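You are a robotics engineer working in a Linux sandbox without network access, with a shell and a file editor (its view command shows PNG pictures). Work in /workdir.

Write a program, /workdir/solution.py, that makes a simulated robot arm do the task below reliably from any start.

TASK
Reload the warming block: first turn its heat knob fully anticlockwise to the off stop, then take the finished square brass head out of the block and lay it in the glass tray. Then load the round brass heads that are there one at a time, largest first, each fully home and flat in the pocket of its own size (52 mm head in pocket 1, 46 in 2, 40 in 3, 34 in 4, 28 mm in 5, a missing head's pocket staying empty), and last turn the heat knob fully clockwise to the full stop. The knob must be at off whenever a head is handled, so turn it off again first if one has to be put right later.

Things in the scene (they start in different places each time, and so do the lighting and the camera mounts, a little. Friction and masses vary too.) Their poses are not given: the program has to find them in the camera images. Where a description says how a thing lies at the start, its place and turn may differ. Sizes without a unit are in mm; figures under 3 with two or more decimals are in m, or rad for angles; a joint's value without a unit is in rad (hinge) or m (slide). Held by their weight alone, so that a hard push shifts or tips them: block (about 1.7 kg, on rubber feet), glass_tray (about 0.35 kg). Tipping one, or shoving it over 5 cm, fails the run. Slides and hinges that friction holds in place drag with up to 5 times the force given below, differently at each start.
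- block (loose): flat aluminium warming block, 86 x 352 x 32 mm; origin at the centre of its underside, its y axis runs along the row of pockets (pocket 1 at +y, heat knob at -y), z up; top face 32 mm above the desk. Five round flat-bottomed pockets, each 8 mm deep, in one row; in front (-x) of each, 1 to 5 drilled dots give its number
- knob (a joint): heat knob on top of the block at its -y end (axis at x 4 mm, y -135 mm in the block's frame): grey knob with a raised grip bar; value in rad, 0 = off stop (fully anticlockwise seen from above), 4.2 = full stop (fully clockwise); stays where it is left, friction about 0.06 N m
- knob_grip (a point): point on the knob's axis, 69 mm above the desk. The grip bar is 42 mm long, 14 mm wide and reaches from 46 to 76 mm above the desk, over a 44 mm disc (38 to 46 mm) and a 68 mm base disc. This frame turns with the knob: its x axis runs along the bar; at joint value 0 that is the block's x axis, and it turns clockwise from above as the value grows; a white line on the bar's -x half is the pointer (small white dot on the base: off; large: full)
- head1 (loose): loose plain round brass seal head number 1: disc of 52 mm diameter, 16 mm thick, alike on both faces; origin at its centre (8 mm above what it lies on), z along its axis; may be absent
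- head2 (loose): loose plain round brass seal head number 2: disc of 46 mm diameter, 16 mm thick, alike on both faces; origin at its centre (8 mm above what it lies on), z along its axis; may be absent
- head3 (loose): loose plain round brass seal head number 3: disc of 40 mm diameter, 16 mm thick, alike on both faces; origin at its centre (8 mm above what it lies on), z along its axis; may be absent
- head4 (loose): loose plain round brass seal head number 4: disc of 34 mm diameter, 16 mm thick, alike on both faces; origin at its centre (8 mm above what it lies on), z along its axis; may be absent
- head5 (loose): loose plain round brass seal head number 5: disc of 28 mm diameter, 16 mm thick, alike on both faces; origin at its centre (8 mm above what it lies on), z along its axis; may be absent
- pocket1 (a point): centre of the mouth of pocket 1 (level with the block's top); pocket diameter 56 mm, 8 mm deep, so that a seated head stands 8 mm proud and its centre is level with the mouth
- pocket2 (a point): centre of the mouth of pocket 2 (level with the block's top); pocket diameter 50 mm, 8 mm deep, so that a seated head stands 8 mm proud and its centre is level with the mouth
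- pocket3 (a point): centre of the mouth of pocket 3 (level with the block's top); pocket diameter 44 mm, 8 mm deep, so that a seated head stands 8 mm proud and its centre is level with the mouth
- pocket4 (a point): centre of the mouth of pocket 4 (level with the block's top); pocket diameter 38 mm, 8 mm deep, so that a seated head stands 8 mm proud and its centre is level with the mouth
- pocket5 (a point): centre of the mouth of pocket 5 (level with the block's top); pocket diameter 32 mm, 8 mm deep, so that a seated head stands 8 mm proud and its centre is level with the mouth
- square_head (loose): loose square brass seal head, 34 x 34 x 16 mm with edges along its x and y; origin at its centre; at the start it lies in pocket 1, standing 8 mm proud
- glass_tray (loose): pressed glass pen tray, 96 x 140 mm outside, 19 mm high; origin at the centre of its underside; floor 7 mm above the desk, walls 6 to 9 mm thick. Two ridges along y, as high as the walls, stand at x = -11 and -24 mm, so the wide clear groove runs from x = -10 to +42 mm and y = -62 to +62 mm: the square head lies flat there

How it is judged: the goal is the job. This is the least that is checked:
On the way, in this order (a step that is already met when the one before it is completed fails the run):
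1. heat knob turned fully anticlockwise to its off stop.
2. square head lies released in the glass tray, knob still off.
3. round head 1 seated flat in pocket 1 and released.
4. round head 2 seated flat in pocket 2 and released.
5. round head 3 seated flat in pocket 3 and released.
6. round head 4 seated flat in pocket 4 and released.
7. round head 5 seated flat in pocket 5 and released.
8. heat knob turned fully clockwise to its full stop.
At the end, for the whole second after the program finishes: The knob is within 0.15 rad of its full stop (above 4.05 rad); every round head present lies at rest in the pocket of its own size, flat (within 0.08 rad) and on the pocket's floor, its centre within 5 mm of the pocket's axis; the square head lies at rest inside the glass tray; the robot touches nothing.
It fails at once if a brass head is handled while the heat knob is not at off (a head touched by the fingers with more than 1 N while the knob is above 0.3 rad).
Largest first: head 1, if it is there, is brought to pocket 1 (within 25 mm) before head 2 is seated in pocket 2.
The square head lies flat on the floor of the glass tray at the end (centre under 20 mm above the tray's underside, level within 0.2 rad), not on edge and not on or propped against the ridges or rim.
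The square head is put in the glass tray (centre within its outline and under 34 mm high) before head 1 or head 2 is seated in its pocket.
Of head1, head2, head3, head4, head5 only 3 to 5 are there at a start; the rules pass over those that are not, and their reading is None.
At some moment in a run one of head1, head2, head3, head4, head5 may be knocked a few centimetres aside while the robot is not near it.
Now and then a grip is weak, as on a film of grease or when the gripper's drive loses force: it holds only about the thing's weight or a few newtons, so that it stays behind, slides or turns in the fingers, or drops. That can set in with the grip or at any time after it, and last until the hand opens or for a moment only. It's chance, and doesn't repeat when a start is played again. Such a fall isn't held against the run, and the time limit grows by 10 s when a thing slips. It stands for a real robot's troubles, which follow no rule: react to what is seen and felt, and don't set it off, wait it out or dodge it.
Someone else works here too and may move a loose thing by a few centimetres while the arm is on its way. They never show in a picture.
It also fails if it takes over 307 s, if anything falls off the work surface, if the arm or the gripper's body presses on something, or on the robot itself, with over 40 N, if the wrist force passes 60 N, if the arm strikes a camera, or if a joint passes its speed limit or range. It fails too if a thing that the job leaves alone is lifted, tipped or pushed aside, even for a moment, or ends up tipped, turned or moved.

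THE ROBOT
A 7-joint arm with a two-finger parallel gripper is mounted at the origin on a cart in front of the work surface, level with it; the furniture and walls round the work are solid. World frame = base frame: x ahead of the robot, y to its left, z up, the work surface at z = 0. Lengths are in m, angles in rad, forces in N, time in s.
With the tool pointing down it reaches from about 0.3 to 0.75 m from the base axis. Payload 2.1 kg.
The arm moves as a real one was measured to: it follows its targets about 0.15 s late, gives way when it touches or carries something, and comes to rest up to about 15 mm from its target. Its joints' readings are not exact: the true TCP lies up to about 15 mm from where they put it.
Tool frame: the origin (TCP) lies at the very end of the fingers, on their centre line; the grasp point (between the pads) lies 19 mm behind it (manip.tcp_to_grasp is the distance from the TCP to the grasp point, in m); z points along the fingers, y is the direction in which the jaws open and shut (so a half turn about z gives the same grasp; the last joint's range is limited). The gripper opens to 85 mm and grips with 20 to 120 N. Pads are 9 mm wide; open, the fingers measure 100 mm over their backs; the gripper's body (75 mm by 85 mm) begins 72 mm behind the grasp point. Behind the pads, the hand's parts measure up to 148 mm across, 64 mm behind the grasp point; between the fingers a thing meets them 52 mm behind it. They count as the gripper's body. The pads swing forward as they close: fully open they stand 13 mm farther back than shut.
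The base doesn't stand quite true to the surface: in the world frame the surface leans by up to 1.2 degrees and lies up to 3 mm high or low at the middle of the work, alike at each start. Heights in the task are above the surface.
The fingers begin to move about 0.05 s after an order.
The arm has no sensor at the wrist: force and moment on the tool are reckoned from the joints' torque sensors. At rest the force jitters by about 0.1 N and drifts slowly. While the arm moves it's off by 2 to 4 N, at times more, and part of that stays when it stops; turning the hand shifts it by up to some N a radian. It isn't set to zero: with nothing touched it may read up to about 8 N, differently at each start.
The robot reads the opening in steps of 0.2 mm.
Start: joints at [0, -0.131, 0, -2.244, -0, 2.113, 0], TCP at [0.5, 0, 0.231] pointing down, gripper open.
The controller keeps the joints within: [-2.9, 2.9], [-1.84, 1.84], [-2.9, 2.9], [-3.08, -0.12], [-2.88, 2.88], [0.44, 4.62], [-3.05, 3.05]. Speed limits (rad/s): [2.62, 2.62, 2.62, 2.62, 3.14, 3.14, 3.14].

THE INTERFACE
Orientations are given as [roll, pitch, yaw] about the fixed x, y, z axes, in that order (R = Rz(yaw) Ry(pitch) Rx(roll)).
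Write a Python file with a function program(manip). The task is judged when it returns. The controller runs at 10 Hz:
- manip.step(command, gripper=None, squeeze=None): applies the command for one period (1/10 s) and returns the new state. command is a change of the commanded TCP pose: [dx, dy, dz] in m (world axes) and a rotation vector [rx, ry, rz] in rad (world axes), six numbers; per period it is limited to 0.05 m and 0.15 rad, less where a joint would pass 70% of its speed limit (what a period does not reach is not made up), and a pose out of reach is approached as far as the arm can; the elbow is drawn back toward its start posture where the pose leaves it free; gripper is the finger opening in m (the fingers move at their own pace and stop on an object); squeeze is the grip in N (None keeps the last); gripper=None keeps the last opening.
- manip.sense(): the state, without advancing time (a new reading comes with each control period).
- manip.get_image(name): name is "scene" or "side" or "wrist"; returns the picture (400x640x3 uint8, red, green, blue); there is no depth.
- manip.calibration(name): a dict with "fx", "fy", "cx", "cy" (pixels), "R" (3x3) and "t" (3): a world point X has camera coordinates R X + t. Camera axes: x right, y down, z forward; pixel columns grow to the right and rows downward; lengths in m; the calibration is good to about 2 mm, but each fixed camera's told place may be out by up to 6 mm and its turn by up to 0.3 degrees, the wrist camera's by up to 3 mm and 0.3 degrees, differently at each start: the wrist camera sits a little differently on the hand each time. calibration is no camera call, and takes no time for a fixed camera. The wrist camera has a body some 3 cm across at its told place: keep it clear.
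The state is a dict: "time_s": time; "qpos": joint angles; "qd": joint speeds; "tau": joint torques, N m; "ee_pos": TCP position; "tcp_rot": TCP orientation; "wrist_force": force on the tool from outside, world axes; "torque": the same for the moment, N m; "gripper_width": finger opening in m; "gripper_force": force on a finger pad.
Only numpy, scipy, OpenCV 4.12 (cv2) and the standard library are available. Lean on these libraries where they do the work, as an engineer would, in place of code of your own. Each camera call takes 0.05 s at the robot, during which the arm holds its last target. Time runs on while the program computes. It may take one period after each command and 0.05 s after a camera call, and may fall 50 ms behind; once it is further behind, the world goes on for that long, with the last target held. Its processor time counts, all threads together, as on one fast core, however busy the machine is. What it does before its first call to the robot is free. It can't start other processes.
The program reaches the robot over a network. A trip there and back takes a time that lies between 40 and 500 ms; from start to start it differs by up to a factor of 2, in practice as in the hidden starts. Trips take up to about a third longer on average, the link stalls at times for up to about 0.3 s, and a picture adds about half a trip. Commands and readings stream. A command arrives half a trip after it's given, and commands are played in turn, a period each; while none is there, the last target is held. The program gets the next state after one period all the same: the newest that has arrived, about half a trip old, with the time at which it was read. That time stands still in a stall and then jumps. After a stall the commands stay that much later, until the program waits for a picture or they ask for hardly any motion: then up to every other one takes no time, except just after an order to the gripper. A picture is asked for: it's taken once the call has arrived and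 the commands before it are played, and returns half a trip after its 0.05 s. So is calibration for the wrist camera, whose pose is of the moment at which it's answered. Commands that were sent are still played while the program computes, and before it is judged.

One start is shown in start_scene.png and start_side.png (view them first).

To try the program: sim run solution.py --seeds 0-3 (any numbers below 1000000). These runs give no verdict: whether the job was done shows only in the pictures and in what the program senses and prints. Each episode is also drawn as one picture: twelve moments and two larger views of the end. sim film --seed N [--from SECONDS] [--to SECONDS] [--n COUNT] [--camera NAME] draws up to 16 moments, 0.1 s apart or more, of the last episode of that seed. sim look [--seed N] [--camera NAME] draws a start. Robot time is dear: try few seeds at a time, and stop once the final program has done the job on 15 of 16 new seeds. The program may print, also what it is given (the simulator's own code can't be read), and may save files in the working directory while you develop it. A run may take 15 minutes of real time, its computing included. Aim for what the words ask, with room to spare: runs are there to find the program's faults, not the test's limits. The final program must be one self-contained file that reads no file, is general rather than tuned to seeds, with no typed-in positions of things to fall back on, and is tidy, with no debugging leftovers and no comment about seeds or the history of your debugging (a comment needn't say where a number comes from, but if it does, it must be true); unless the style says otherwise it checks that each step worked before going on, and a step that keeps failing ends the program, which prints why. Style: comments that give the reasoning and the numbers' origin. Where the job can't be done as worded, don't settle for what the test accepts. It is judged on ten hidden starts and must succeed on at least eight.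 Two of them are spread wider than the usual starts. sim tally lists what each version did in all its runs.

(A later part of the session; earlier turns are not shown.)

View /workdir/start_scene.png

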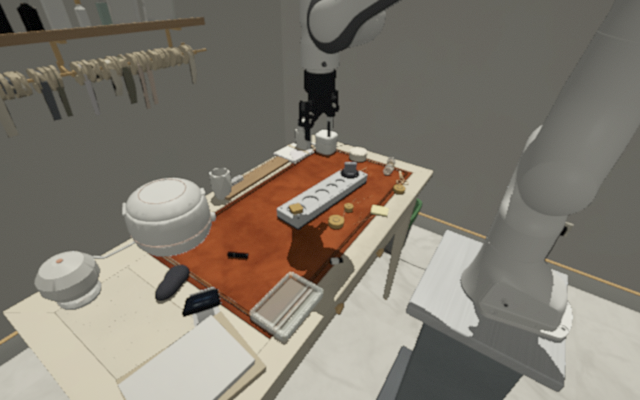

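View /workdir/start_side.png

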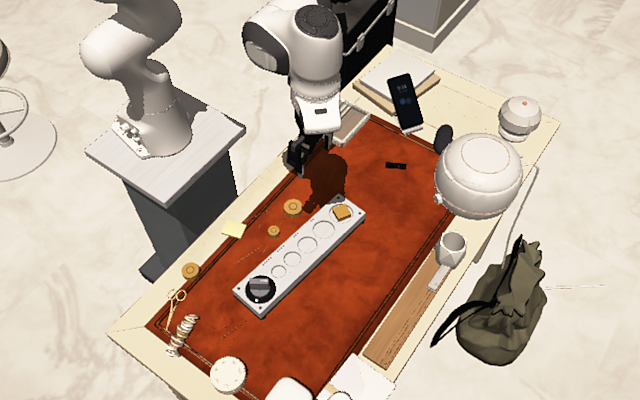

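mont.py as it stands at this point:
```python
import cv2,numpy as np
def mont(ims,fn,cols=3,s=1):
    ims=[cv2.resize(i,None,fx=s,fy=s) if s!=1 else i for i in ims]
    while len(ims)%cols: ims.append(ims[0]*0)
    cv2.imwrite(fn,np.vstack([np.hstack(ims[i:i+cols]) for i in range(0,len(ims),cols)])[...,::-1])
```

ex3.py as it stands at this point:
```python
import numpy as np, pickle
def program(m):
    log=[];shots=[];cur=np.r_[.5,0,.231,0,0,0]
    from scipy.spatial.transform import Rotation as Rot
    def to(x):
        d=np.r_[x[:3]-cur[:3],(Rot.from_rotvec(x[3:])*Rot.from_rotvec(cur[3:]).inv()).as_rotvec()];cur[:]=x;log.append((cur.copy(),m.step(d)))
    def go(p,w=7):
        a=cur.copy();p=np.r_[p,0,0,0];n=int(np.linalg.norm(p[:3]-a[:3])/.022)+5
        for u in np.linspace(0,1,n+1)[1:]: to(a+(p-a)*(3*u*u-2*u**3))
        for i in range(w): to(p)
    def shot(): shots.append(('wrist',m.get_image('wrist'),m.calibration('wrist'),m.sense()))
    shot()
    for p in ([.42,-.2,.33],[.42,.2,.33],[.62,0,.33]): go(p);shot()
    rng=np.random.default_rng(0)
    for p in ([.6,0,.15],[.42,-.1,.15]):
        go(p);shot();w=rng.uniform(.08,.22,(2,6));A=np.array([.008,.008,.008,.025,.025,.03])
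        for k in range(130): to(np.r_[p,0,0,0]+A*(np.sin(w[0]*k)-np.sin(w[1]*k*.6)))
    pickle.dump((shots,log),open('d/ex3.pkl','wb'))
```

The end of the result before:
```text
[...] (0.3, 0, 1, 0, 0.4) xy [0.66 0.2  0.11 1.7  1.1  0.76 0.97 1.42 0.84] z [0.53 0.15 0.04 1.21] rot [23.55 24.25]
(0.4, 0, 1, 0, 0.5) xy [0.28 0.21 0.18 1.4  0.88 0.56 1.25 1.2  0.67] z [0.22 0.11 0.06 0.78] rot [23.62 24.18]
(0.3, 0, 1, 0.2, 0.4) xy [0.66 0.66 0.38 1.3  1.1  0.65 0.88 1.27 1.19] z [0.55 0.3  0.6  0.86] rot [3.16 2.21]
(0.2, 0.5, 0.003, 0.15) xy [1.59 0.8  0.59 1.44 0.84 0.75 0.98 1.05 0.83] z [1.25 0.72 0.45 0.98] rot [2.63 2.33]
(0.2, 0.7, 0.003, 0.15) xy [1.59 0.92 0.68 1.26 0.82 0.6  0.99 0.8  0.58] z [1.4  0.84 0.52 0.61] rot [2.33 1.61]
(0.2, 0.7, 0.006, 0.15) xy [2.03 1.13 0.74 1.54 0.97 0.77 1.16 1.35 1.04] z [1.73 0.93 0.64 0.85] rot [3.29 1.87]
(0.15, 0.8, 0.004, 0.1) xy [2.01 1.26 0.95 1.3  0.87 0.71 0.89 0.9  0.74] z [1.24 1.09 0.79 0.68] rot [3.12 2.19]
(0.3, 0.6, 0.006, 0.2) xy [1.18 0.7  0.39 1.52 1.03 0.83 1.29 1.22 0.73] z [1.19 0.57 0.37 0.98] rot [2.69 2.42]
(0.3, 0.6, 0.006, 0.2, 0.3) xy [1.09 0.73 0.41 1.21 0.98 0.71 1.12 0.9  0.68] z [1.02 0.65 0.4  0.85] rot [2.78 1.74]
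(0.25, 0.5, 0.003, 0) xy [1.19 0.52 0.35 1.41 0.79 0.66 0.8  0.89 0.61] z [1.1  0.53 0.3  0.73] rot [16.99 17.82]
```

```bash
cd /workdir; cat > t8.py <<'E'
import pickle;from mont import *
np.set_printoptions(precision=3,suppress=True,linewidth=170)
sh,log=pickle.load(open('d/ex1_0.pkl','rb'))
def tri(a,b):
    A=0;B=0
    for (n,im,c,s),uv in((sh[-7-0][0:4] if 0 else sh[0],a),(sh[1],b)):
        d=np.array([(uv[0]-c['cx'])/c['fx'],(uv[1]-c['cy'])/c['fy'],1])@c['R'];d/=np.linalg.norm(d);M=np.eye(3)-np.outer(d,d);A=A+M;B=B+M@(-c['R'].T@c['t'])
    return np.linalg.solve(A,B)
mont([cv2.resize(sh[i][1],None,fx=2.5,fy=2.5,interpolation=cv2.INTER_CUBIC) for i in (0,1)],'m.png',1)
s3,_=pickle.load(open('d/ex3.pkl','rb'));mont([s[1] for s in s3],'m2.png')
print(np.diff([l[1]['time_s'] for l in _]).round(2)[:120], [s[3]['time_s'] for s in s3])
E
python3 t8.py
```

View /workdir/m.png

View /workdir/m2.png

```text
[0.1  0.1  0.1  0.1  0.09 0.11 0.01 0.   0.28 0.1  0.1  0.11 0.1  0.09 0.1  0.11 0.1  0.09 0.11 0.09 0.1  0.56 0.11 0.11 0.1  0.09 0.11 0.08 0.12 0.09 0.11 0.09 0.11
 0.1  0.1  0.1  0.09 0.09 0.11 0.09 0.11 0.08 0.12 0.1  0.09 0.1  0.08 0.12 0.09 0.12 0.09 0.38 0.09 0.11 0.1  0.1  0.11 0.1  0.1  0.1  0.1  0.08 0.12 0.1  0.1  0.1
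 0.09 0.11 0.08 0.11 0.11 0.1  0.11 0.1  0.1  0.35 0.1  0.1  0.09 0.1  0.11 0.09 0.11 0.08 0.09 0.12 0.11 0.09 0.11 0.1  0.1  0.05 0.15 0.1  0.1  0.39 0.09 0.09 0.12
 0.1  0.1  0.08 0.1  0.11 0.09 0.11 0.01 0.2  0.1  0.1  0.09 0.11 0.1  0.1  0.1  0.09 0.11 0.1  0.09 0.11] [0.2417, 2.9, 6.1833, 8.8333, 11.125, 26.6333]
```

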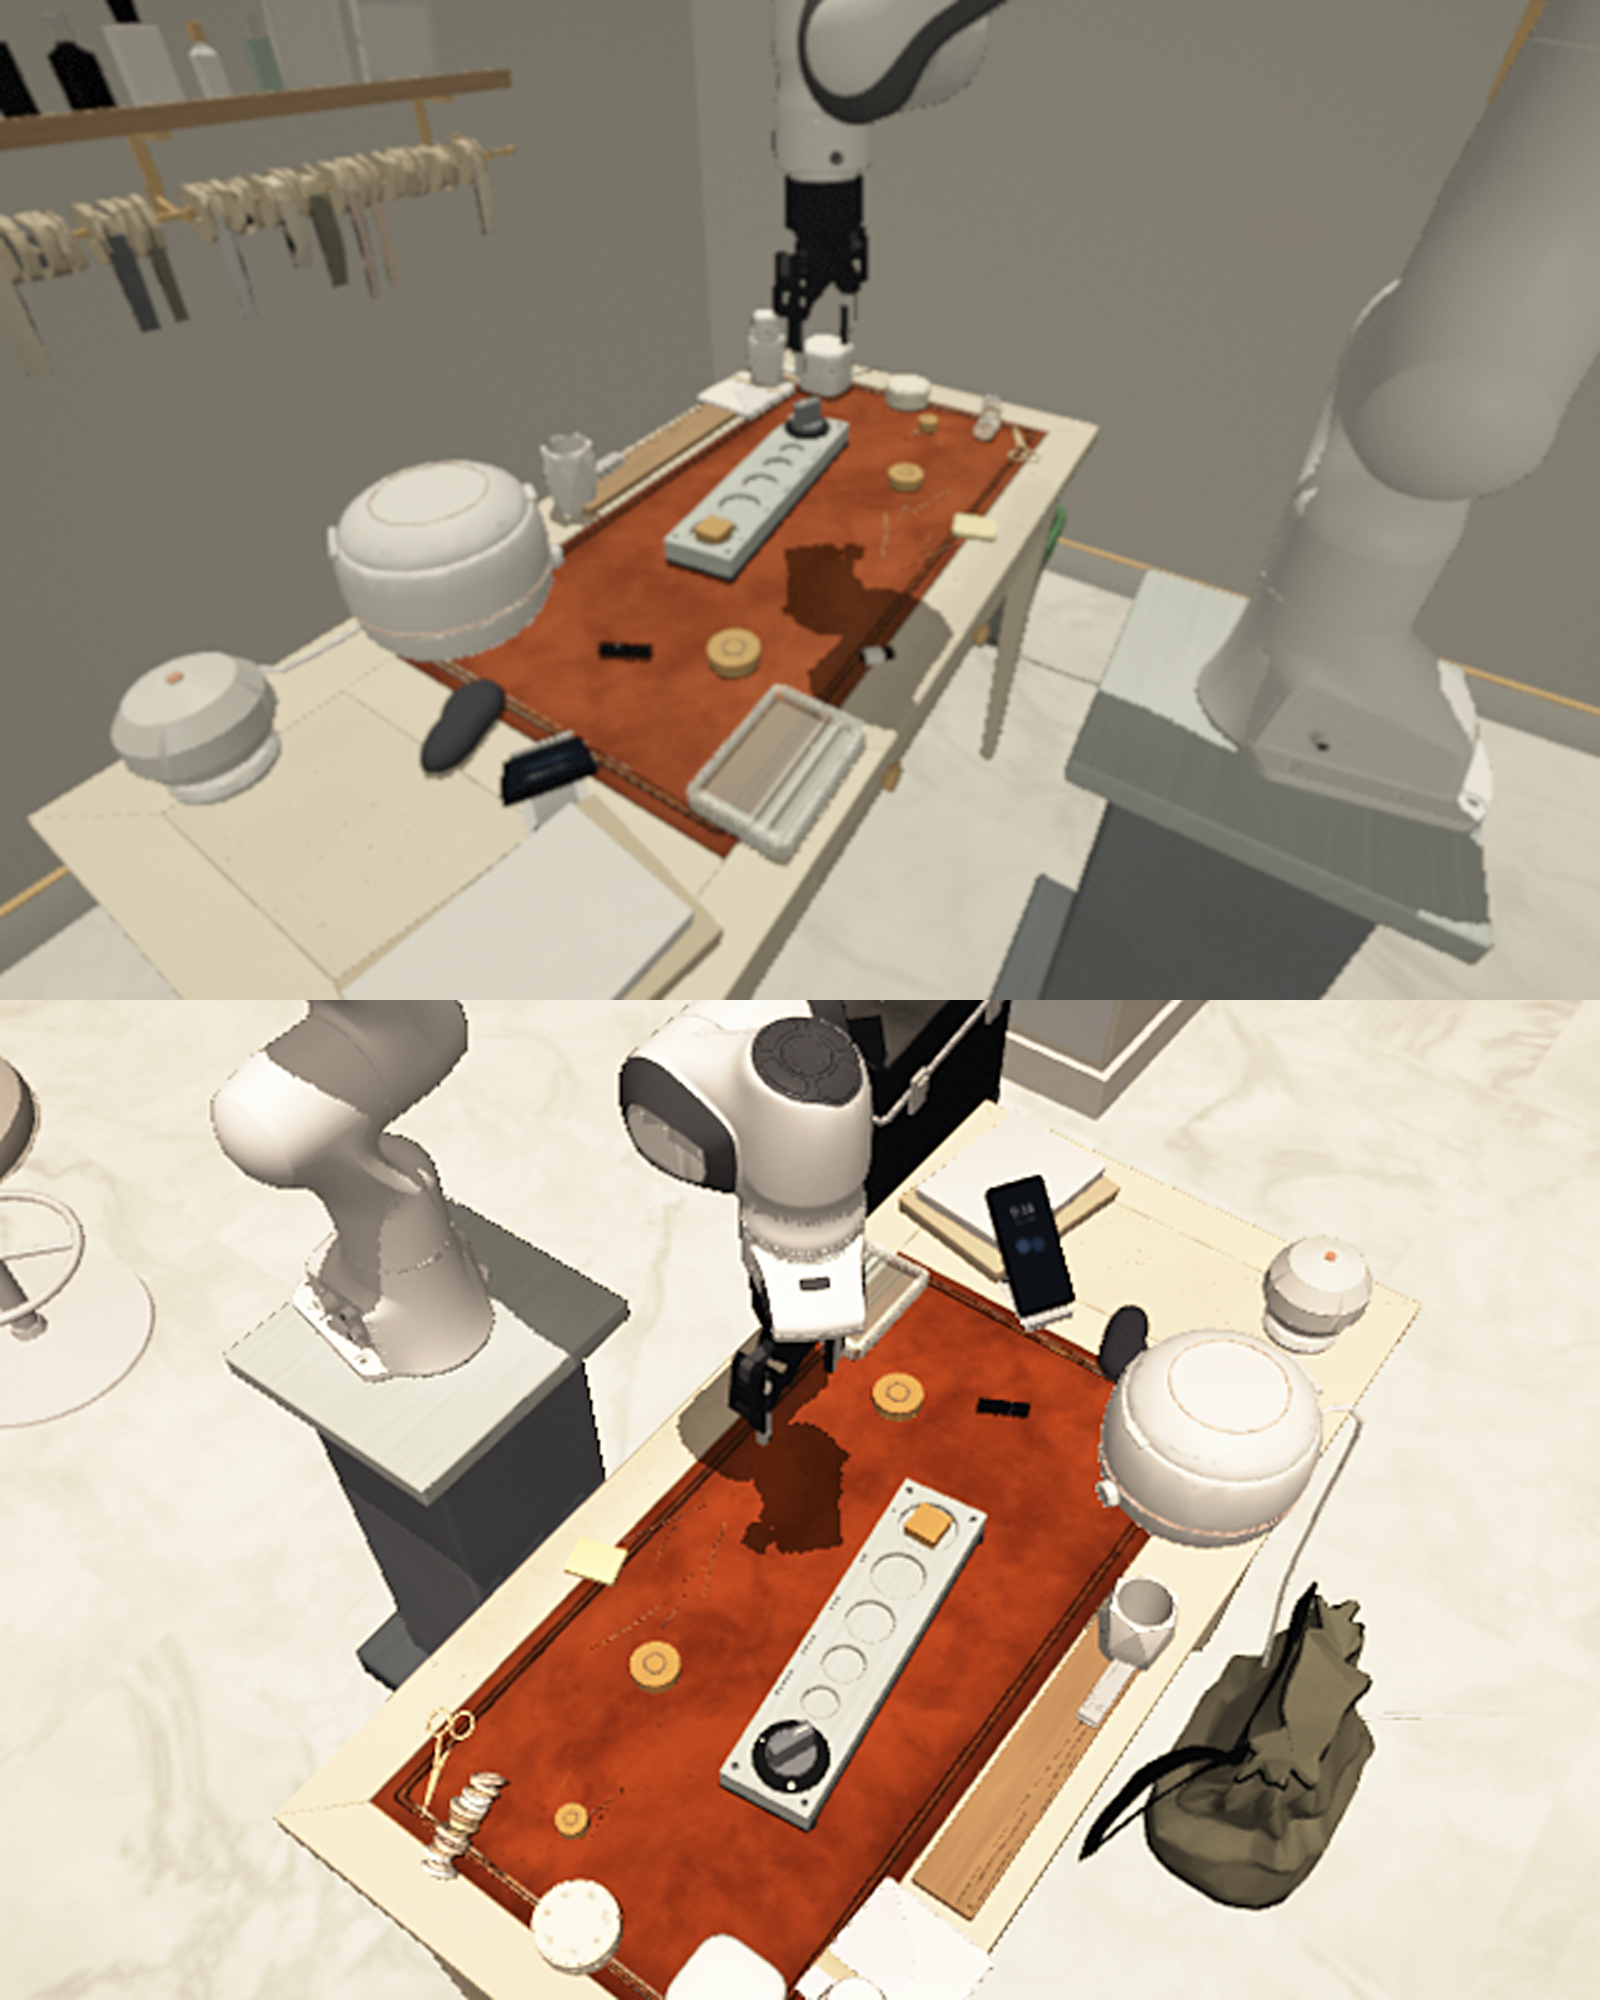

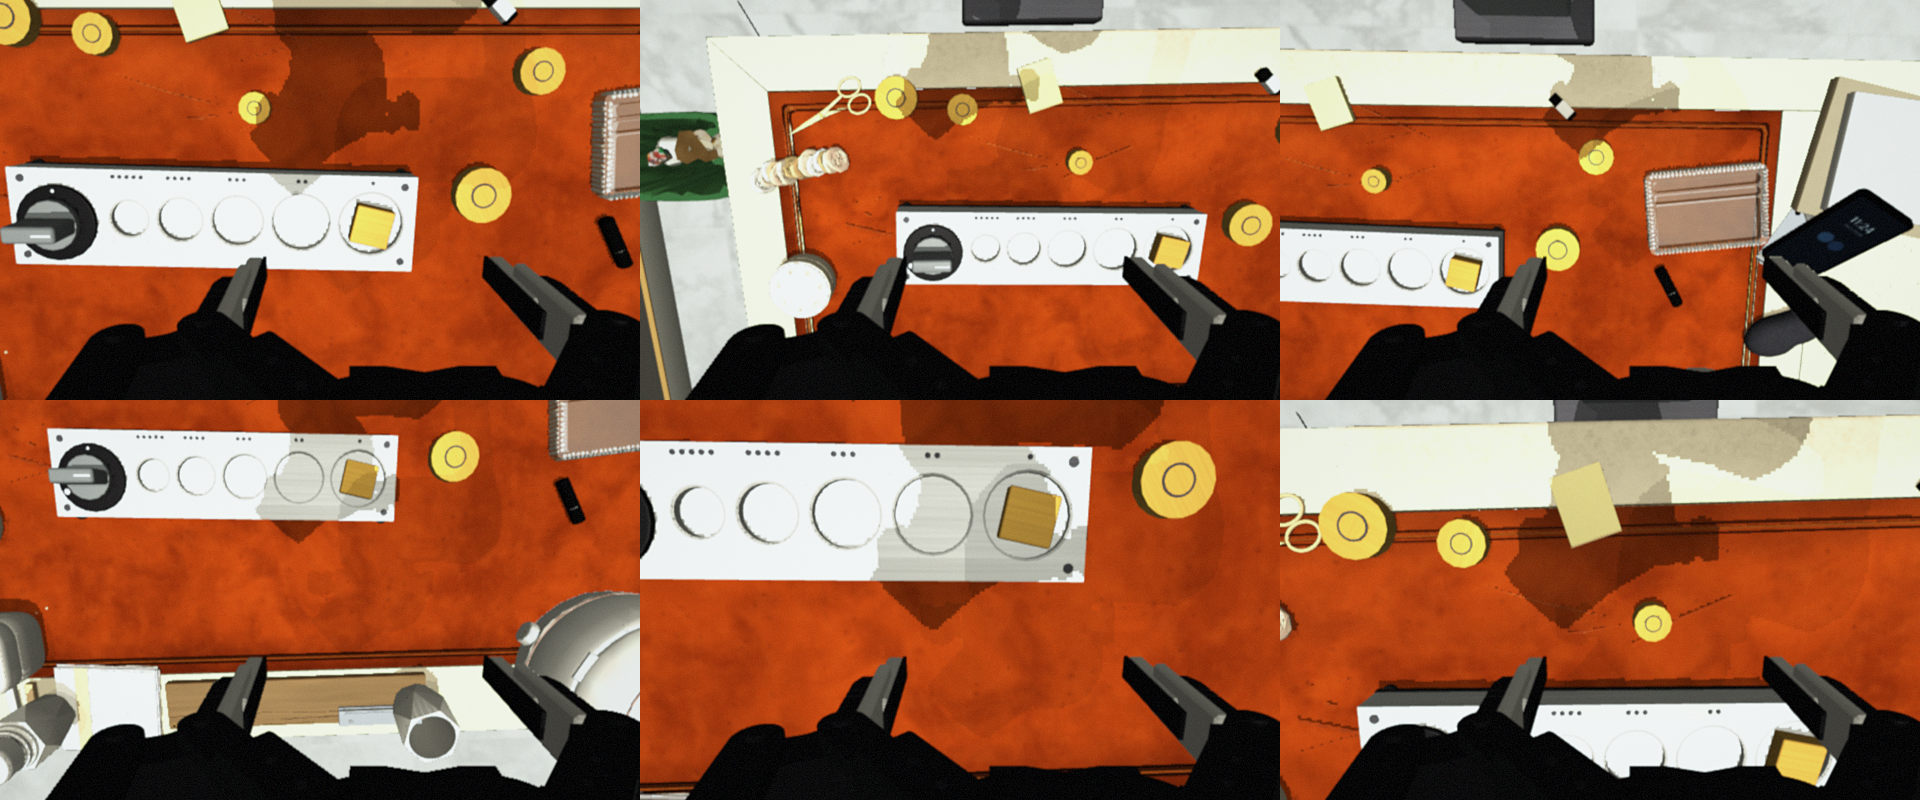

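```bash
cd /workdir; cat > p1.py <<'E'
"""Reload the warming block: knob off, square head to the tray, round heads in, knob to full.

The arm's readings are out by up to 15 mm while a head has only 2 mm of room in its pocket, so
everything is measured with the wrist camera, from close by and just before it is needed: hand and
camera share the arm's error, and it drops out. The same habit copes with things that get moved.
Every step is checked in a fresh picture, and the next step is chosen from what is seen.

Units are m, rad, N and s. Sizes are from the task sheet unless a comment says otherwise.
"""
from collections import deque
from dataclasses import dataclass

import cv2
import numpy as np
from scipy import ndimage
from scipy.optimize import least_squares
from scipy.spatial.transform import Rotation

cv2.setNumThreads(1)  # processor time of all threads is charged, so threads gain nothing

# ---------------------------------------------------------------------------------- the things

HEAD_DIAMETER = {1: 0.052, 2: 0.046, 3: 0.040, 4: 0.034, 5: 0.028}
SQUARE = 0                 # the square head's key, beside the round heads' numbers
SQUARE_SIDE = 0.034
HEAD_THICKNESS = 0.016
RING_RATIO = 0.42          # engraved ring's diameter over the head's, measured in wrist pictures

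BLOCK_HALF = np.array([0.043, 0.176])
BLOCK_HEIGHT = 0.032
POCKET_DEPTH = 0.008
# The layout of the block's top was measured in wrist pictures, scaled to its 86 x 352 mm outline.
POCKET_X = -0.001
POCKET_Y = {1: 0.137, 2: 0.075, 3: 0.019, 4: -0.031, 5: -0.075}
DOTS = [(-0.037, y + 0.006 * (i - (n - 1) / 2)) for n, y in POCKET_Y.items() for i in range(n)]
SCREWS = [(x, y) for x in (-0.034, 0.034) for y in (-0.165, 0.165)]
MARKS = np.array([(x, y, 0.0) for x, y in DOTS + SCREWS])
IS_SCREW = np.arange(len(MARKS)) >= len(DOTS)

KNOB_TOP = np.array([0.004, -0.135, 0.076 - BLOCK_HEIGHT])  # from the centre of the block's top
KNOB_FULL = 4.2
BAR_WIDTH = 0.014

TRAY_HALF = np.array([0.048, 0.070])
TRAY_HEIGHT = 0.019
TRAY_FLOOR = 0.007
GROOVE_X = (-0.010, 0.042)
GROOVE_HALF_LENGTH = 0.062

MAX_OPENING = 0.085
PAD_WIDTH = 0.009
UP = np.array([0.0, 0.0, 1.0])


class Failure(Exception):
    """A step has failed so often, or so badly, that going on makes no sense."""


def wrap(angle, period=2 * np.pi):
    """The angle brought into +-period/2."""
    return (angle + period / 2) % period - period / 2


def heading(angle):
    """Level unit vector(s) at the given yaw."""
    return np.stack([np.cos(angle), np.sin(angle), np.zeros_like(angle)], -1)


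def tip_setback(opening):
    """How far the fingertips stand behind the TCP at an opening.

    The pads swing on an arc; radius and offset reproduce, within 0.5 mm, the 1.4, 4.8 and
    12.6 mm found by touching the desk at openings of 40, 60 and 85 mm.
    """
    radius, offset = 0.057, 0.006
    return np.sqrt(radius**2 - offset**2) - np.sqrt(radius**2 - (opening / 2 - offset) ** 2)


@dataclass
class Pose:
    """Place of a thing: the centre of its top face, its turn, and its tilt about world x and y."""
    top: np.ndarray
    yaw: float = 0.0
    tilt: tuple = (0.0, 0.0)

    @property
    def axes(self):
        return (Rotation.from_rotvec([*self.tilt, 0.0]) * Rotation.from_euler("z", self.yaw)).as_matrix()

    @property
    def lean(self):
        return float(np.hypot(*self.tilt))

    def to_world(self, local):
        return np.asarray(local) @ self.axes.T + self.top

    def to_local(self, world):
        return (np.asarray(world) - self.top) @ self.axes


def pocket_mouth(block, number):
    return block.to_world([POCKET_X, POCKET_Y[number], 0.0])


def over_block(block, point, margin=0.0):
    return bool(np.all(np.abs(block.to_local(point)[:2]) < BLOCK_HALF + margin))


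# -------------------------------------------------------------------------------------- vision

class View:
    """One picture, with the pose of the camera that took it."""

    def __init__(self, image, lens, centre, axes):
        self.image, self.centre, self.axes = image, centre, axes
        self.focal = np.array([lens["fx"], lens["fy"]])
        self.principal = np.array([lens["cx"], lens["cy"]])
        self.rgb = image.astype(np.float32)

    def pixels(self, points):
        local = (np.asarray(points) - self.centre) @ self.axes
        return local[..., :2] / local[..., 2:] * self.focal + self.principal

    def rays(self, pixels):
        plane = (np.asarray(pixels) - self.principal) / self.focal
        return np.concatenate([plane, np.ones_like(plane[..., :1])], -1) @ self.axes.T

    def at_height(self, pixels, z):
        """World points where the pixels' rays meet the level plane z."""
        rays = self.rays(pixels)
        return self.centre + rays * (z - self.centre[2]) / rays[..., 2:]

    def scale(self, z):
        """Pixels per metre on the level plane z, near the middle of the picture."""
        return self.focal[0] / (self.centre[2] - z)

    def sample(self, points, layer=None):
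        """Colours (or values of another layer) at a 2-D array of world points; 0 off the picture."""
        uv = self.pixels(points).astype(np.float32)
        return cv2.remap(self.rgb if layer is None else layer, uv[..., 0], uv[..., 1], cv2.INTER_LINEAR)

    def shows(self, point, margin=5):
        """Whether the point is in the part of the picture that the hand never hides."""
        u, v = self.pixels(point)
        return margin < u < self.image.shape[1] - margin and margin < v < 0.6 * self.image.shape[0]

    def brass(self):
        """Mask of brass, with the heads' engraved rings filled in.

        Channel ratios survive the hard shadows. In the pictures brass has green/red over 0.6
        (the leather pad: about 0.35) and blue/green under 0.5 (desk, block and glass: over 0.7).
        """
        red, green, blue = cv2.split(cv2.GaussianBlur(self.rgb, (0, 0), 0.7))
        mask = (green > 0.55 * red) & (green < 1.15 * red) & (blue < 0.6 * green) & (green > 28)
        mask = cv2.morphologyEx(mask.astype(np.uint8), cv2.MORPH_OPEN, disc(3))
        outlines, _ = cv2.findContours(mask, cv2.RETR_EXTERNAL, cv2.CHAIN_APPROX_SIMPLE)
        return cv2.drawContours(mask, outlines, -1, 1, cv2.FILLED)


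def disc(size):
    size = int(size) | 1
    return cv2.getStructuringElement(cv2.MORPH_ELLIPSE, (size, size))


def grid(centre, half_x, half_y, step, yaw=0.0):
    """Level raster of world points round a centre; rows run along its x, columns along its y."""
    x = np.arange(-round(half_x / step), round(half_x / step) + 1) * step
    y = np.arange(-round(half_y / step), round(half_y / step) + 1) * step
    return centre + x[:, None, None] * heading(yaw) + y[None, :, None] * heading(yaw + np.pi / 2)


def peak_offset(before, at, after):
    """Where the parabola through three samples peaks, in samples from the middle one."""
    return np.clip(0.5 * (before - after) / np.minimum(before - 2 * at + after, -1e-9), -0.5, 0.5)


def row_peaks(rows):
    """Sub-sample place and height of the maximum of each row."""
    index = rows[:, 1:-1].argmax(1) + 1
    before, at, after = (rows[np.arange(len(rows)), index + k] for k in (-1, 0, 1))
    return index + peak_offset(before, at, after), at


def dark_spots(view, z, diameter):
    """Pixels of round dark spots of about this diameter on a grey surface at height z."""
    size = diameter * view.scale(z)
    sigma = max(0.33 * size, 0.9)
    shade = cv2.GaussianBlur(np.log(view.rgb[..., 1] + 10), (0, 0), sigma)
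    # The Hessian's determinant answers to spots but not to edges or lines.
    xx, yy = cv2.Sobel(shade, -1, 2, 0, ksize=1), cv2.Sobel(shade, -1, 0, 2, ksize=1)
    xy = cv2.Sobel(shade, -1, 1, 1, ksize=3) / 4
    blob = np.sqrt(np.maximum(xx * yy - xy**2, 0)) * (xx > 0) * sigma**2
    reach = 0.5 * size + max(0.45 * size, 1.7)
    inner = np.zeros(blob.shape, bool)
    edge = int(reach) + 2
    inner[edge:-edge, edge:-edge] = True
    v, u = np.nonzero((blob > 0.025) & (blob == cv2.dilate(blob, disc(5))) & inner)
    # A true mark has brighter, grey metal nearly all round it.
    around = heading(np.linspace(0, 2 * np.pi, 12, endpoint=False)) * reach
    ring = view.rgb[np.rint(v[:, None] + around[:, 1]).astype(int), np.rint(u[:, None] + around[:, 0]).astype(int)]
    brighter = (ring[..., 1] > 1.15 * view.rgb[v, u, 1][:, None]).sum(1)
    grey = ((ring[..., 2] > 0.68 * ring[..., 0]) & (ring[..., 1] > 45)).sum(1)
    keep = np.flatnonzero((brighter >= 10) & (grey >= 11))
    keep = keep[np.argsort(-blob[v, u][keep])[:60]]
    u, v = u[keep], v[keep]
    return np.stack([u + peak_offset(blob[v, u - 1], blob[v, u], blob[v, u + 1]),
                     v + peak_offset(blob[v - 1, u], blob[v, u], blob[v + 1, u])], -1)


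def find_block(view, z, known=None, tilt_doubt=0.01):
    """Pose of the block from its number dots and corner screws, or None.

    z is the rough height of its top. With a known earlier pose, a part of the block is enough.
    """
    dots, screws = dark_spots(view, z, 0.0026), dark_spots(view, z, 0.0065)
    spots = np.vstack([dots, screws])
    if len(dots) < 4:
        return None
    # Points of the plane as complex numbers: a turn with scaling is then one multiplication.
    seen = view.at_height(spots, z)[:, :2] @ [1, 1j]
    model = MARKS[:, :2] @ [1, 1j]
    same_kind = IS_SCREW[:, None] == (np.arange(len(spots)) >= len(dots))
    # Each pair of spots, taken for each pair of dots equally far apart, proposes a pose.
    i, j = np.triu_indices(min(len(dots), 30), 1)
    a, b = np.nonzero(np.abs(model[:len(DOTS), None] - model[:len(DOTS)]) > 0.04)
    turn = (seen[i] - seen[j])[:, None] / (model[a] - model[b])
    shift = seen[i][:, None] - turn * model[a]
    fits = np.abs(np.abs(turn) - 1) < 0.07
    if known is not None:  # it is moved by a few centimetres at most
        fits &= np.abs(shift - known.top[:2] @ [1, 1j]) < 0.09
        fits &= np.abs(wrap(np.angle(turn) - known.yaw)) < 0.6
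    turn, shift = turn[fits], shift[fits]
    if not len(turn):
        return None
    placed = turn[:, None] * model + shift[:, None]
    gaps = np.empty(placed.shape)
    for kind, found in ((~IS_SCREW, seen[:len(dots)]), (IS_SCREW, seen[len(dots):])):
        tree = cKDTree(np.c_[found.real, found.imag])
        gaps[:, kind] = tree.query(np.stack([placed[:, kind].real, placed[:, kind].imag], -1))[0]
    tolerance = np.where(IS_SCREW, 0.004, 0.0013)  # screws lie off the line of dots that set the pose
    best = np.maximum(1 - (gaps / tolerance) ** 2, 0).sum(1).argmax()
    hit = gaps[best] < tolerance
    if hit.sum() < (6 if known is not None else 13):
        return None
    match = np.where(same_kind, np.abs(placed[best][:, None] - seen), np.inf).argmin(1)

    def misfit(p):  # marks are good to about 0.25 pixel; the desk is level within tilt_doubt
        error = view.pixels(Pose(p[:3], p[3], p[4:]).to_world(MARKS[hit])) - spots[match[hit]]
        return np.r_[error.ravel() / 0.25, p[4:] / tilt_doubt]

    guess = np.array([shift[best].real, shift[best].imag, z])
    guess = view.centre + (guess - view.centre) / abs(turn[best])
    p = least_squares(misfit, [*guess, np.angle(turn[best]), 0, 0], loss="soft_l1", x_scale="jac", max_nfev=15).x
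    return Pose(p[:3], p[3], tuple(p[4:]))


def knob_angle(view, block):
    """The knob's value, from the white pointer line on its bar, or None."""
    step = 0.0004
    points = grid(block.to_world(KNOB_TOP), 0.026, 0.026, step)
    green = view.sample(points)[..., 1]
    # A top-hat keeps bright things under 4 mm wide: the line, not the lit faces of the knob.
    bright = cv2.morphologyEx(np.log(green + 30), cv2.MORPH_TOPHAT, disc(0.0045 / step))
    count, labels = cv2.connectedComponents((bright > 0.25).astype(np.uint8))
    best, pointer = 0.0, None
    for label in range(1, count):
        part = labels == label
        part &= bright > 0.5 * bright[part].max()
        if part.sum() < 30:
            continue
        offsets = (points[part] - block.to_world(KNOB_TOP))[:, :2]
        middle = offsets.mean(0)
        spread, directions = np.linalg.eigh(np.cov(offsets.T))
        along = directions[:, 1] * np.sign(directions[:, 1] @ middle)
        # In the pictures the line is about 13 mm long and points at the axis from 12 mm away.
        length, aside = np.sqrt(12 * spread[1]), abs(middle @ [-along[1], along[0]])
        if 0.009 < length < 0.018 and aside < 0.004 and 0.007 < middle @ along < 0.017:
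            if green[part].mean() > best:
                best, pointer = green[part].mean(), np.arctan2(along[1], along[0])
    if pointer is None:
        return None
    return KNOB_FULL / 2 + wrap(block.yaw + np.pi - pointer - KNOB_FULL / 2)


def brass_blobs(view, mask):
    """Pixel and pixel radius of each thick patch of brass; touching heads give one each."""
    depth = cv2.GaussianBlur(cv2.distanceTransform(mask, cv2.DIST_L2, 5), (0, 0), 1.5)
    least = 0.008 * view.scale(0.0)  # well under the smallest head's 14 mm
    v, u = np.nonzero((depth > least) & (depth == cv2.dilate(depth, np.ones((9, 9), np.uint8))))
    blobs = []
    for k in np.argsort(-depth[v, u]):
        pixel = np.array([u[k], v[k]], float)
        if all(np.linalg.norm(pixel - other) > 1.3 * size for other, size in blobs):
            blobs.append((pixel, float(depth[v[k], u[k]]) + 1))
    return blobs[:12]


def trace_round_head(view, pixel, size, z):
    """Pixels on the engraved ring and on the top edge of a round head, or None if it is none."""
    centre = view.at_height(pixel, z)
    radius = size / view.focal[0] * ((centre - view.centre) @ view.axes[:, 2])
    # Find the ring, a thin dark line: unlike the outline, it belongs to the top face alone.
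    step = radius / 30
    points = grid(centre, radius, radius, step)
    lines = cv2.morphologyEx(np.log(view.sample(points)[..., 0] + 20), cv2.MORPH_BLACKHAT, disc(7))
    lines = np.minimum(lines, 0.25)
    distance = np.hypot(*np.mgrid[-16:17, -16:17])
    score = 0.0
    for ring in np.arange(10.5, 15.0):
        kernel = np.exp(-0.5 * ((distance - ring) / 0.8) ** 2).astype(np.float32)
        _, value, _, (col, row) = cv2.minMaxLoc(cv2.matchTemplate(lines, kernel / kernel.sum(), cv2.TM_CCORR))
        if value > score:
            score, centre, radius = value, points[row + 16, col + 16], ring * step / RING_RATIO
    if score < 0.05:
        return None
    spokes = heading(np.linspace(0, 2 * np.pi, 72, endpoint=False))

    def trace(fractions, strength):
        colours = view.sample(centre + spokes[:, None] * (radius * fractions)[:, None])
        place, height = row_peaks(strength(ndimage.gaussian_filter1d(colours, 1.2, axis=1)))
        reach = radius * np.interp(place, np.arange(len(fractions)), fractions)
        return view.pixels(centre + spokes * reach[:, None]), reach, height

    def darkness(colours):
        shade = np.log(colours[..., 0] + 20)
        return ndimage.grey_closing(shade, (1, 21)) - shade

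    ring, reach, depth = trace(np.linspace(0.27, 0.57, 31), darkness)
    clear = depth > 0.06
    if clear.mean() < 0.65:
        return None
    radius = np.median(reach[clear]) / RING_RATIO
    edge, _, contrast = trace(np.linspace(0.84, 1.16, 33), lambda c: np.linalg.norm(np.gradient(c, axis=1), axis=2))
    inside = np.all((edge > 2) & (edge < np.array(view.image.shape[1::-1]) - 3), axis=1)
    return ring[clear], edge[inside & (contrast > 1)], centre, radius


def fit_round_head(view, traced, expected_height):
    """Number and pose of a traced head, or None.

    A near small head looks like a far large one, so expected_height(point) says where the top
    should be. Sizes differ by 12 % or more, which is over 20 mm of height even at the closest look.
    """
    ring, edge, centre, radius = traced
    rays = view.rays(np.vstack([ring, edge]))
    share = np.r_[np.full(len(ring), RING_RATIO), np.ones(len(edge))]
    pixel = (centre - view.centre) @ view.axes[:, 2] / view.focal[0]

    def misfit(top, tilt, size):  # radial error in the head's own plane, in pixels
        normal = np.array([tilt[1], -tilt[0], 1.0])
        hits = view.centre + rays * ((top - view.centre) @ normal / (rays @ normal))[:, None]
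        return (np.linalg.norm(hits - top, axis=1) - share * size) / pixel

    def full(p):  # the weak pull towards level settles a tilt that a head-on view leaves open
        return np.r_[misfit([p[0], p[1], centre[2]], p[3:], p[2]), p[3:] / 0.3]

    p = np.array([centre[0], centre[1], radius, 0.0, 0.0])
    for scale in (1.0, 0.3):
        fit = least_squares(full, p, loss="cauchy", f_scale=scale, x_scale="jac", max_nfev=12)
        p = fit.x
    if len(edge) < 30 or np.sum(np.abs(fit.fun[len(ring):-2]) < 0.8) < 32:
        return None
    sight = np.array([p[0], p[1], centre[2]]) - view.centre
    tops = {n: view.centre + sight * d / 2 / p[2] for n, d in HEAD_DIAMETER.items()}
    errors = {n: abs(top[2] - expected_height(top)) for n, top in tops.items()}
    number = min(errors, key=errors.get)
    if errors[number] > 0.09 * (view.centre[2] - tops[number][2]):
        return None
    return number, Pose(tops[number], 0.0, tuple(p[3:]))


def fit_square_head(view, mask, pixel, expected_height):
    """Pose of the square head lying flat, by fitting a box to a patch's outline, or None."""
    outlines, _ = cv2.findContours(mask, cv2.RETR_EXTERNAL, cv2.CHAIN_APPROX_NONE)
    outline = max(outlines, key=lambda c: cv2.pointPolygonTest(c, tuple(pixel), True))[:, 0]
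    outline = outline[::max(1, len(outline) // 70)].astype(float)
    half = SQUARE_SIDE / 2
    corners = np.array([(x, y, z) for x in (-half, half) for y in (-half, half) for z in (0, -HEAD_THICKNESS)])

    def misfit(p):  # signed distance to the box's silhouette; outlines run half a pixel inside
        seen = view.pixels(Pose(p[:3], p[3]).to_world(corners))
        hull = seen[cv2.convexHull(seen.astype(np.float32), returnPoints=False)[:, 0]]
        sides = np.roll(hull, -1, 0) - hull
        outward = sides[:, ::-1] * [1, -1] / np.linalg.norm(sides, axis=1)[:, None]
        return (outline @ outward.T - (hull * outward).sum(1)).max(1) + 0.5

    z = expected_height(view.at_height(pixel, BLOCK_HEIGHT))
    start = view.at_height(pixel, z - HEAD_THICKNESS / 2) + UP * HEAD_THICKNESS / 2
    guess = min((np.r_[start, yaw] for yaw in np.arange(0, np.pi / 2, 0.15)), key=lambda p: np.abs(misfit(p)).mean())
    fit = least_squares(misfit, guess, loss="soft_l1", f_scale=0.7, x_scale=[1, 1, 5, 50], max_nfev=15)
    top = fit.x[:3]
    size = SQUARE_SIDE * view.scale(top[2])
    if np.percentile(np.abs(fit.fun), 75) > 0.5 + 0.012 * size:
        return None
    if abs(top[2] - expected_height(top)) > 0.09 * (view.centre[2] - top[2]):
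        return None
    return Pose(top, fit.x[3])


def find_heads(view, expected_height, square=False):
    """All heads in a picture, as {number: pose}; the square one only if asked for."""
    mask, heads = view.brass(), {}
    for pixel, size in brass_blobs(view, mask):
        traced = trace_round_head(view, pixel, size, expected_height(view.at_height(pixel, BLOCK_HEIGHT)))
        found = traced and fit_round_head(view, traced, expected_height)
        if found:
            heads.setdefault(*found)
        elif square and SQUARE not in heads:
            pose = fit_square_head(view, mask, pixel, expected_height)
            if pose:
                heads[SQUARE] = pose
    return heads


def find_tray(view, z, centre, reach, yaws):
    """(score, pose) of the best tray-sized rectangle of beaded rim within reach of a centre.

    The glass takes the colour of what lies under it, but its rim always glitters: it has fine
    texture in every direction, which is what the structure tensor's smaller eigenvalue measures.
    """
    shade = np.log(view.rgb[..., 2] + 60)
    glitter = np.sqrt(np.maximum(cv2.cornerMinEigenVal(shade, 3), 0))
    glitter = np.minimum(glitter, 0.015) * (cv2.erode(view.image[..., 2], disc(3)) > 45)
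    step = 0.002 if reach > 0.1 else 0.001
    half = reach + 0.09
    points = grid(np.r_[centre[:2], z], half, half, step)
    top = view.sample(points, cv2.GaussianBlur(glitter, (0, 0), 0.8))
    cells = grid(np.zeros(3), 0.09, 0.09, step)
    best = (0.0, None)
    for yaw in yaws:
        outside = (np.abs(Pose(np.zeros(3), yaw).to_local(cells)[..., :2]) - TRAY_HALF).max(-1)
        rim = np.exp(-0.5 * ((outside + 0.002) / 0.0025) ** 2).astype(np.float32)
        match = cv2.matchTemplate(top + 1e-5 * np.indices(top.shape).sum(0).astype(np.float32) % 2e-5, rim, cv2.TM_CCOEFF_NORMED)
        _, score, _, (col, row) = cv2.minMaxLoc(match)
        if score > best[0]:
            best = (score, Pose(points[row + len(rim) // 2, col + len(rim) // 2], yaw))
    return best


def ridge_strengths(view, tray):
    """How plainly lengthwise lines show where the ridges belong, and in the mirrored place."""
    step = 0.0005
    shade = np.log(view.sample(grid(tray.top, 0.030, 0.040, step, tray.yaw)).mean(2) + 20)
    lines = np.abs(np.diff(np.median(shade, axis=1)))
    band = round(0.023 / step)
    return np.percentile(lines[:band], 70), np.percentile(lines[-band:], 70)


def fingertip_corner(image, expected, side):
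    """Pixel of the inner corner of a fingertip (side -1: left in the picture), or None."""
    u0, v0 = np.rint(expected).astype(int)
    reach = 22  # the told camera pose is out by up to 4 mm here, about 10 pixels
    patch = image[v0 - reach:v0 + reach + 1, u0 - reach:u0 + reach + 1][:, ::side]
    level = (np.percentile(patch[:8], 30) + np.percentile(patch[-6:, -12:], 70)) / 2
    v, u = np.nonzero(cv2.morphologyEx((patch < level).astype(np.uint8), cv2.MORPH_OPEN, np.ones((2, 2))))
    if not len(u):
        return None
    k = (u + v).argmin()
    u, v = u[k], v[k]
    if not (5 <= u <= 2 * reach - 11 and 5 <= v <= 2 * reach - 11):
        return None
    # The tip's inner edge runs down the picture and its front edge across it.
    across = -np.gradient(patch[v + 3:v + 8, u - 5:u + 6], axis=1)
    down = -np.gradient(patch[v - 5:v + 6, u + 5:u + 11].T, axis=1)
    du, dv = (np.median(row_peaks(rows)[0]) - 5 for rows in (across, down))
    return np.array([u0 + side * (u + du - reach), v0 + v + dv - reach])


def clutter(view, points):
    """For a raster of points, 0 on bare leather up to 1 on what is surely a thing."""
    red, green, blue = cv2.split(cv2.GaussianBlur(view.rgb, (0, 0), 0.8) + 3)
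    other = (green > 0.55 * red).astype(np.float32)
    # Bare wood and the block's top are pale and even; things are dark, brass, or full of edges.
    pale = (green > 90) & (blue > 0.62 * green)
    even = cv2.erode(pale.astype(np.uint8), disc(0.008 * view.scale(points[..., 2].mean())))
    even = cv2.dilate(even, disc(0.008 * view.scale(points[..., 2].mean()) + 4))
    return 0.3 + view.sample(points, other * np.where(even, 0.3, 1.0).astype(np.float32) - 0.3)

E
sed -i 's/^from scipy.spatial.transform/from scipy.spatial import cKDTree\n&/' p1.py
cat > t9.py <<'E'
from p1 import *
import pickle,time
from mont import mont
np.set_printoptions(precision=1,suppress=True,linewidth=170)
def V(s): c=s[2];return View(s[1],c,-c['R'].T@c['t'],c['R'].T)
for fn in('ex1_0','ex3'):
  sh=[s for s in pickle.load(open(f'd/{fn}.pkl','rb'))[0] if s[0]=='wrist'];B=None
  for i,s in enumerate(sh):
    v=V(s);t=time.time();b=find_block(v,.036,B,.1);t1=time.time();B=b or B
    print(fn,i,'block',b and (b.top*1e3,round(b.yaw,3),np.array(b.tilt)*1e3),'knob',b and knob_angle(v,b))
    eh=lambda p:(B.top[2]+.01 if over_block(B,p) else B.top[2]-.016) if B else .02
    t2=time.time();H=find_heads(v,eh,True);t3=time.time()
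    for n,h in H.items():print('    ',n,h.top*1e3,round(wrap(h.yaw,np.pi/2),2),np.array(h.tilt)*1e3)
    sc,tr=find_tray(v,.022,v.centre+[.05,0,0],.3,np.arange(-1.57,1.57,.1));t4=time.time()
    if sc>.3:
        s2,tr=find_tray(v,.022,tr.top,.02,tr.yaw+np.arange(-.1,.1,.02));print('     tray',round(sc,2),round(s2,2),tr.top*1e3,round(tr.yaw,2),np.array(ridge_strengths(v,tr))*1e3)
    print('     t',np.array([t1-t,t3-t2,t4-t3])*1e3,round(sc,2))
  mx=np.max([s[1][...,0] for s in sh[:4]],0).astype('f4');s=sh[0];v=V(s);R=Rotation.from_euler('xyz',s[3]['tcp_rot']).as_matrix()
  for side in(-1,1):
    e=v.pixels(s[3]['ee_pos']+R@[-.0045,-side*.0427,-.0128]);print(e,fingertip_corner(mx,e,side),[fingertip_corner(q[1][...,0].astype('f4'),e,side) for q in sh[:4]])
E
python3 t9.py
```

```text
ex1_0 0 block (array([616.3, -56.1,  45.7]), np.float64(0.131), array([-20.6, -32.4])) knob None
     1 [477.7 209.2  15.9] 0.0 [-30.5 -41.1]
     2 [ 479.8 -185.5   23.6] 0.0 [-22.2 -38.7]
     tray 0.45 0.44 [314.7  26.3  22. ] 0.03 [0. 0.]
     t [ 65.7  42.  187.6] 0.45
ex1_0 1 block (array([617.4, -58.8,  46. ]), np.float64(0.128), array([-22.5, -40.9])) knob None
     1 [479.8 207.5  13.5] 0.0 [-18.9 -39.5]
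     2 [ 480.4 -187.8   22.7] 0.0 [-33.4 -30.6]
     5 [ 520.  -351.    20.5] 0.0 [-40.2 -42.2]
     tray 0.36 0.37 [620.6 -29.7  22. ] 0.13 [2.1 2.6]
     t [ 28.3  63.9 170.1] 0.36
ex1_0 2 block (array([619.6, -53.6,  47. ]), np.float64(0.128), array([-11.7, -33.8])) knob None
     1 [482.1 210.5  17.5] 0.0 [-65.  -88.6]
     2 [ 482.5 -182.    25.7] 0.0 [-10.2 -33.8]
     0 [615.1  74.4  14.6] 0.03 [0. 0.]
     tray 0.33 0.34 [625.7 -43.9  22. ] 0.13 [2.6 2.4]
     t [ 30.1  45.  164.8] 0.33
ex1_0 3 block (array([613.4, -63.2,  42. ]), np.float64(0.128), array([-29.6, -26.8])) knob None
     2 [ 476.2 -190.3   22. ] 0.0 [-91.8 -15.9]
     5 [ 515.  -349.4   24.3] 0.0 [ -5.3 -30.5]
     tray 0.42 0.42 [ 634.1 -167.6   22. ] 0.13 [44.  36.6]
     t [ 28.7  66.8 164.2] 0.42
ex1_0 4 block (array([616.5, -57.8,  44.4]), np.float64(0.13), array([-20.9, -38.9])) knob 2.0472893276144326
     1 [477.3 208.6  12.4] 0.0 [-25.4 -36.6]
     2 [ 478.8 -186.9   22.4] 0.0 [ -9.8 -34.8]
     tray 0.31 0.31 [ 637.4 -175.7   22. ] 0.13 [34.6 63.3]
     t [ 28.4  68.5 161.8] 0.31
ex1_0 5 block (array([615.4, -55.9,  41.8]), np.float64(0.132), array([-25.1,  33.9])) knob 2.0481710340562165
     tray 0.31 0.32 [ 637.3 -174.    22. ] 0.13 [ 6.7 48.4]
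     t [ 34.5  65.3 171.5] 0.31
ex1_0 6 block (array([615.4, -55.9,  41.7]), np.float64(0.132), array([-24.4,  38.2])) knob 2.0435729056348024
     tray 0.35 0.35 [ 637.3 -173.    22. ] 0.13 [ 3.9 23.8]
     t [ 26.   56.8 153.8] 0.35
ex1_0 7 block (array([615.3, -55.9,  41. ]), np.float64(0.131), array([-27.5,  54.1])) knob 2.046966054042394
     0 [602.2  89.   25.3] 0.06 [0. 0.]
     tray 0.36 0.35 [ 637.3 -173.    22. ] 0.13 [ 4.1 32.7]
     t [ 27.5  31.7 156.7] 0.36
ex1_0 8 block (array([617.8, -51.8,  44.9]), np.float64(0.133), array([-22. , -19.4])) knob None
     tray 0.37 0.37 [629.7 -76.9  22. ] 0.13 [2.4 4.9]
     t [ 31.1  18.8 162.3] 0.37
ex1_0 9 block (array([612.1, -53.4,  45.6]), np.float64(0.134), array([-20.8, -38.8])) knob None
     tray 0.32 0.32 [613.4   4.2  22. ] 0.15 [ 3.6 40.4]
     t [ 29.1  19.  178.3] 0.32
ex1_0 10 block None knob None
     1 [480.4 215.6  19.7] 0.0 [ -7.6 -33.1]
     tray 0.58 0.58 [363.7 303.   22. ] 0.01 [25.8  5.7]
     t [ 15.1  14.9 171.8] 0.58
[267.6 252.9] [259.1 257.9] [None, None, None, array([259.4, 257.8])]
[480.  252.9] [473.5 257.2] [None, array([473.7, 257.2]), array([461.1, 246.8]), None]
ex3 0 block (array([ 539.6, -113.7,   46.4]), np.float64(-0.03), array([-20.9, -30.6])) knob 1.5535102069127387
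     1 [523.  130.1  20.5] 0.0 [-23.  -44.4]
     3 [411.5 175.5  13.5] 0.0 [-16.6 -37.7]
     4 [ 381.1 -216.1   20.7] 0.0 [-15.2 -32.4]
     0 [553.5  27.1  23.8] -0.23 [0. 0.]
     5 [443.3 -80.6  18.2] 0.0 [  7.1 -69.1]
     tray 0.42 0.45 [312.7  -1.7  22. ] 0.01 [0. 0.]
     t [ 51.2  77.4 197.3] 0.42
ex3 1 block (array([ 535.4, -120.9,   43.5]), np.float64(-0.032), array([-31.2,  -6.5])) knob None
     1 [519.4 123.2  16.8] 0.0 [-38.8 -35.1]
     2 [ 363.7 -292.6   24.6] 0.0 [ -5.6 -72.7]
     4 [ 377.8 -219.9   19.7] 0.0 [166.5 -34.2]
     0 [556.3  36.1  11.3] -0.24 [0. 0.]
     5 [440.8 -83.5  13.4] 0.0 [-10.  -43.2]
     t [ 28.2  65.  184.5] 0.29
ex3 2 block (array([ 542.3, -110.2,   47.2]), np.float64(-0.031), array([-8.1,  0.1])) knob None
     1 [527.6 131.6  22. ] 0.0 [-20.2 -67.8]
     3 [416.3 176.2  16.1] 0.0 [-32.  -59.4]
     5 [447.5 -79.8  20.1] 0.0 [ -7.6 -64.5]
     tray 0.51 0.52 [476.1 307.9  22. ] 0.11 [74.9  1.2]
     t [ 27.3  49.9 176.9] 0.51
ex3 3 block (array([ 540.1, -116.5,   44.7]), np.float64(-0.033), array([-24.9, -32.3])) knob None
     1 [523.4 127.   18.8] 0.0 [-34.6 -33.8]
     0 [545.2  23.1  22.3] -0.23 [0. 0.]
     tray 0.31 0.32 [ 806.4 -280.9   22. ] -0.03 [0.3 0.3]
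     t [ 29.5  31.4 165.6] 0.31
ex3 4 block (array([ 538.8, -113.2,   44.7]), np.float64(-0.029), array([-20.3, -38.8])) knob None
     1 [520.8 131.2  18.5] 0.0 [-19.8 -40. ]
     0 [543.9  26.2  35.9] -0.23 [0. 0.]
     tray 0.34 0.34 [726.6 100.3  22. ] 0.97 [ 3.8 33.1]
     t [ 32.   26.8 174.1] 0.34
ex3 5 block (array([ 537.1, -113.6,   44.9]), np.float64(-0.028), array([-25.5,  -0. ])) knob None
     2 [ 366.6 -288.    24.1] 0.0 [-48.8 -26. ]
     4 [ 380.1 -215.    21.9] 0.0 [-17.7 -45.9]
     5 [442.8 -78.5  17.8] 0.0 [-15.3 -60.9]
     t [ 25.3  45.8 180.9] 0.3
[267.6 252.9] [265.8 257.2] [None, None, None, None]
[480.  252.9] [483.  256.6] [array([483. , 256.6]), None, None, None]
```

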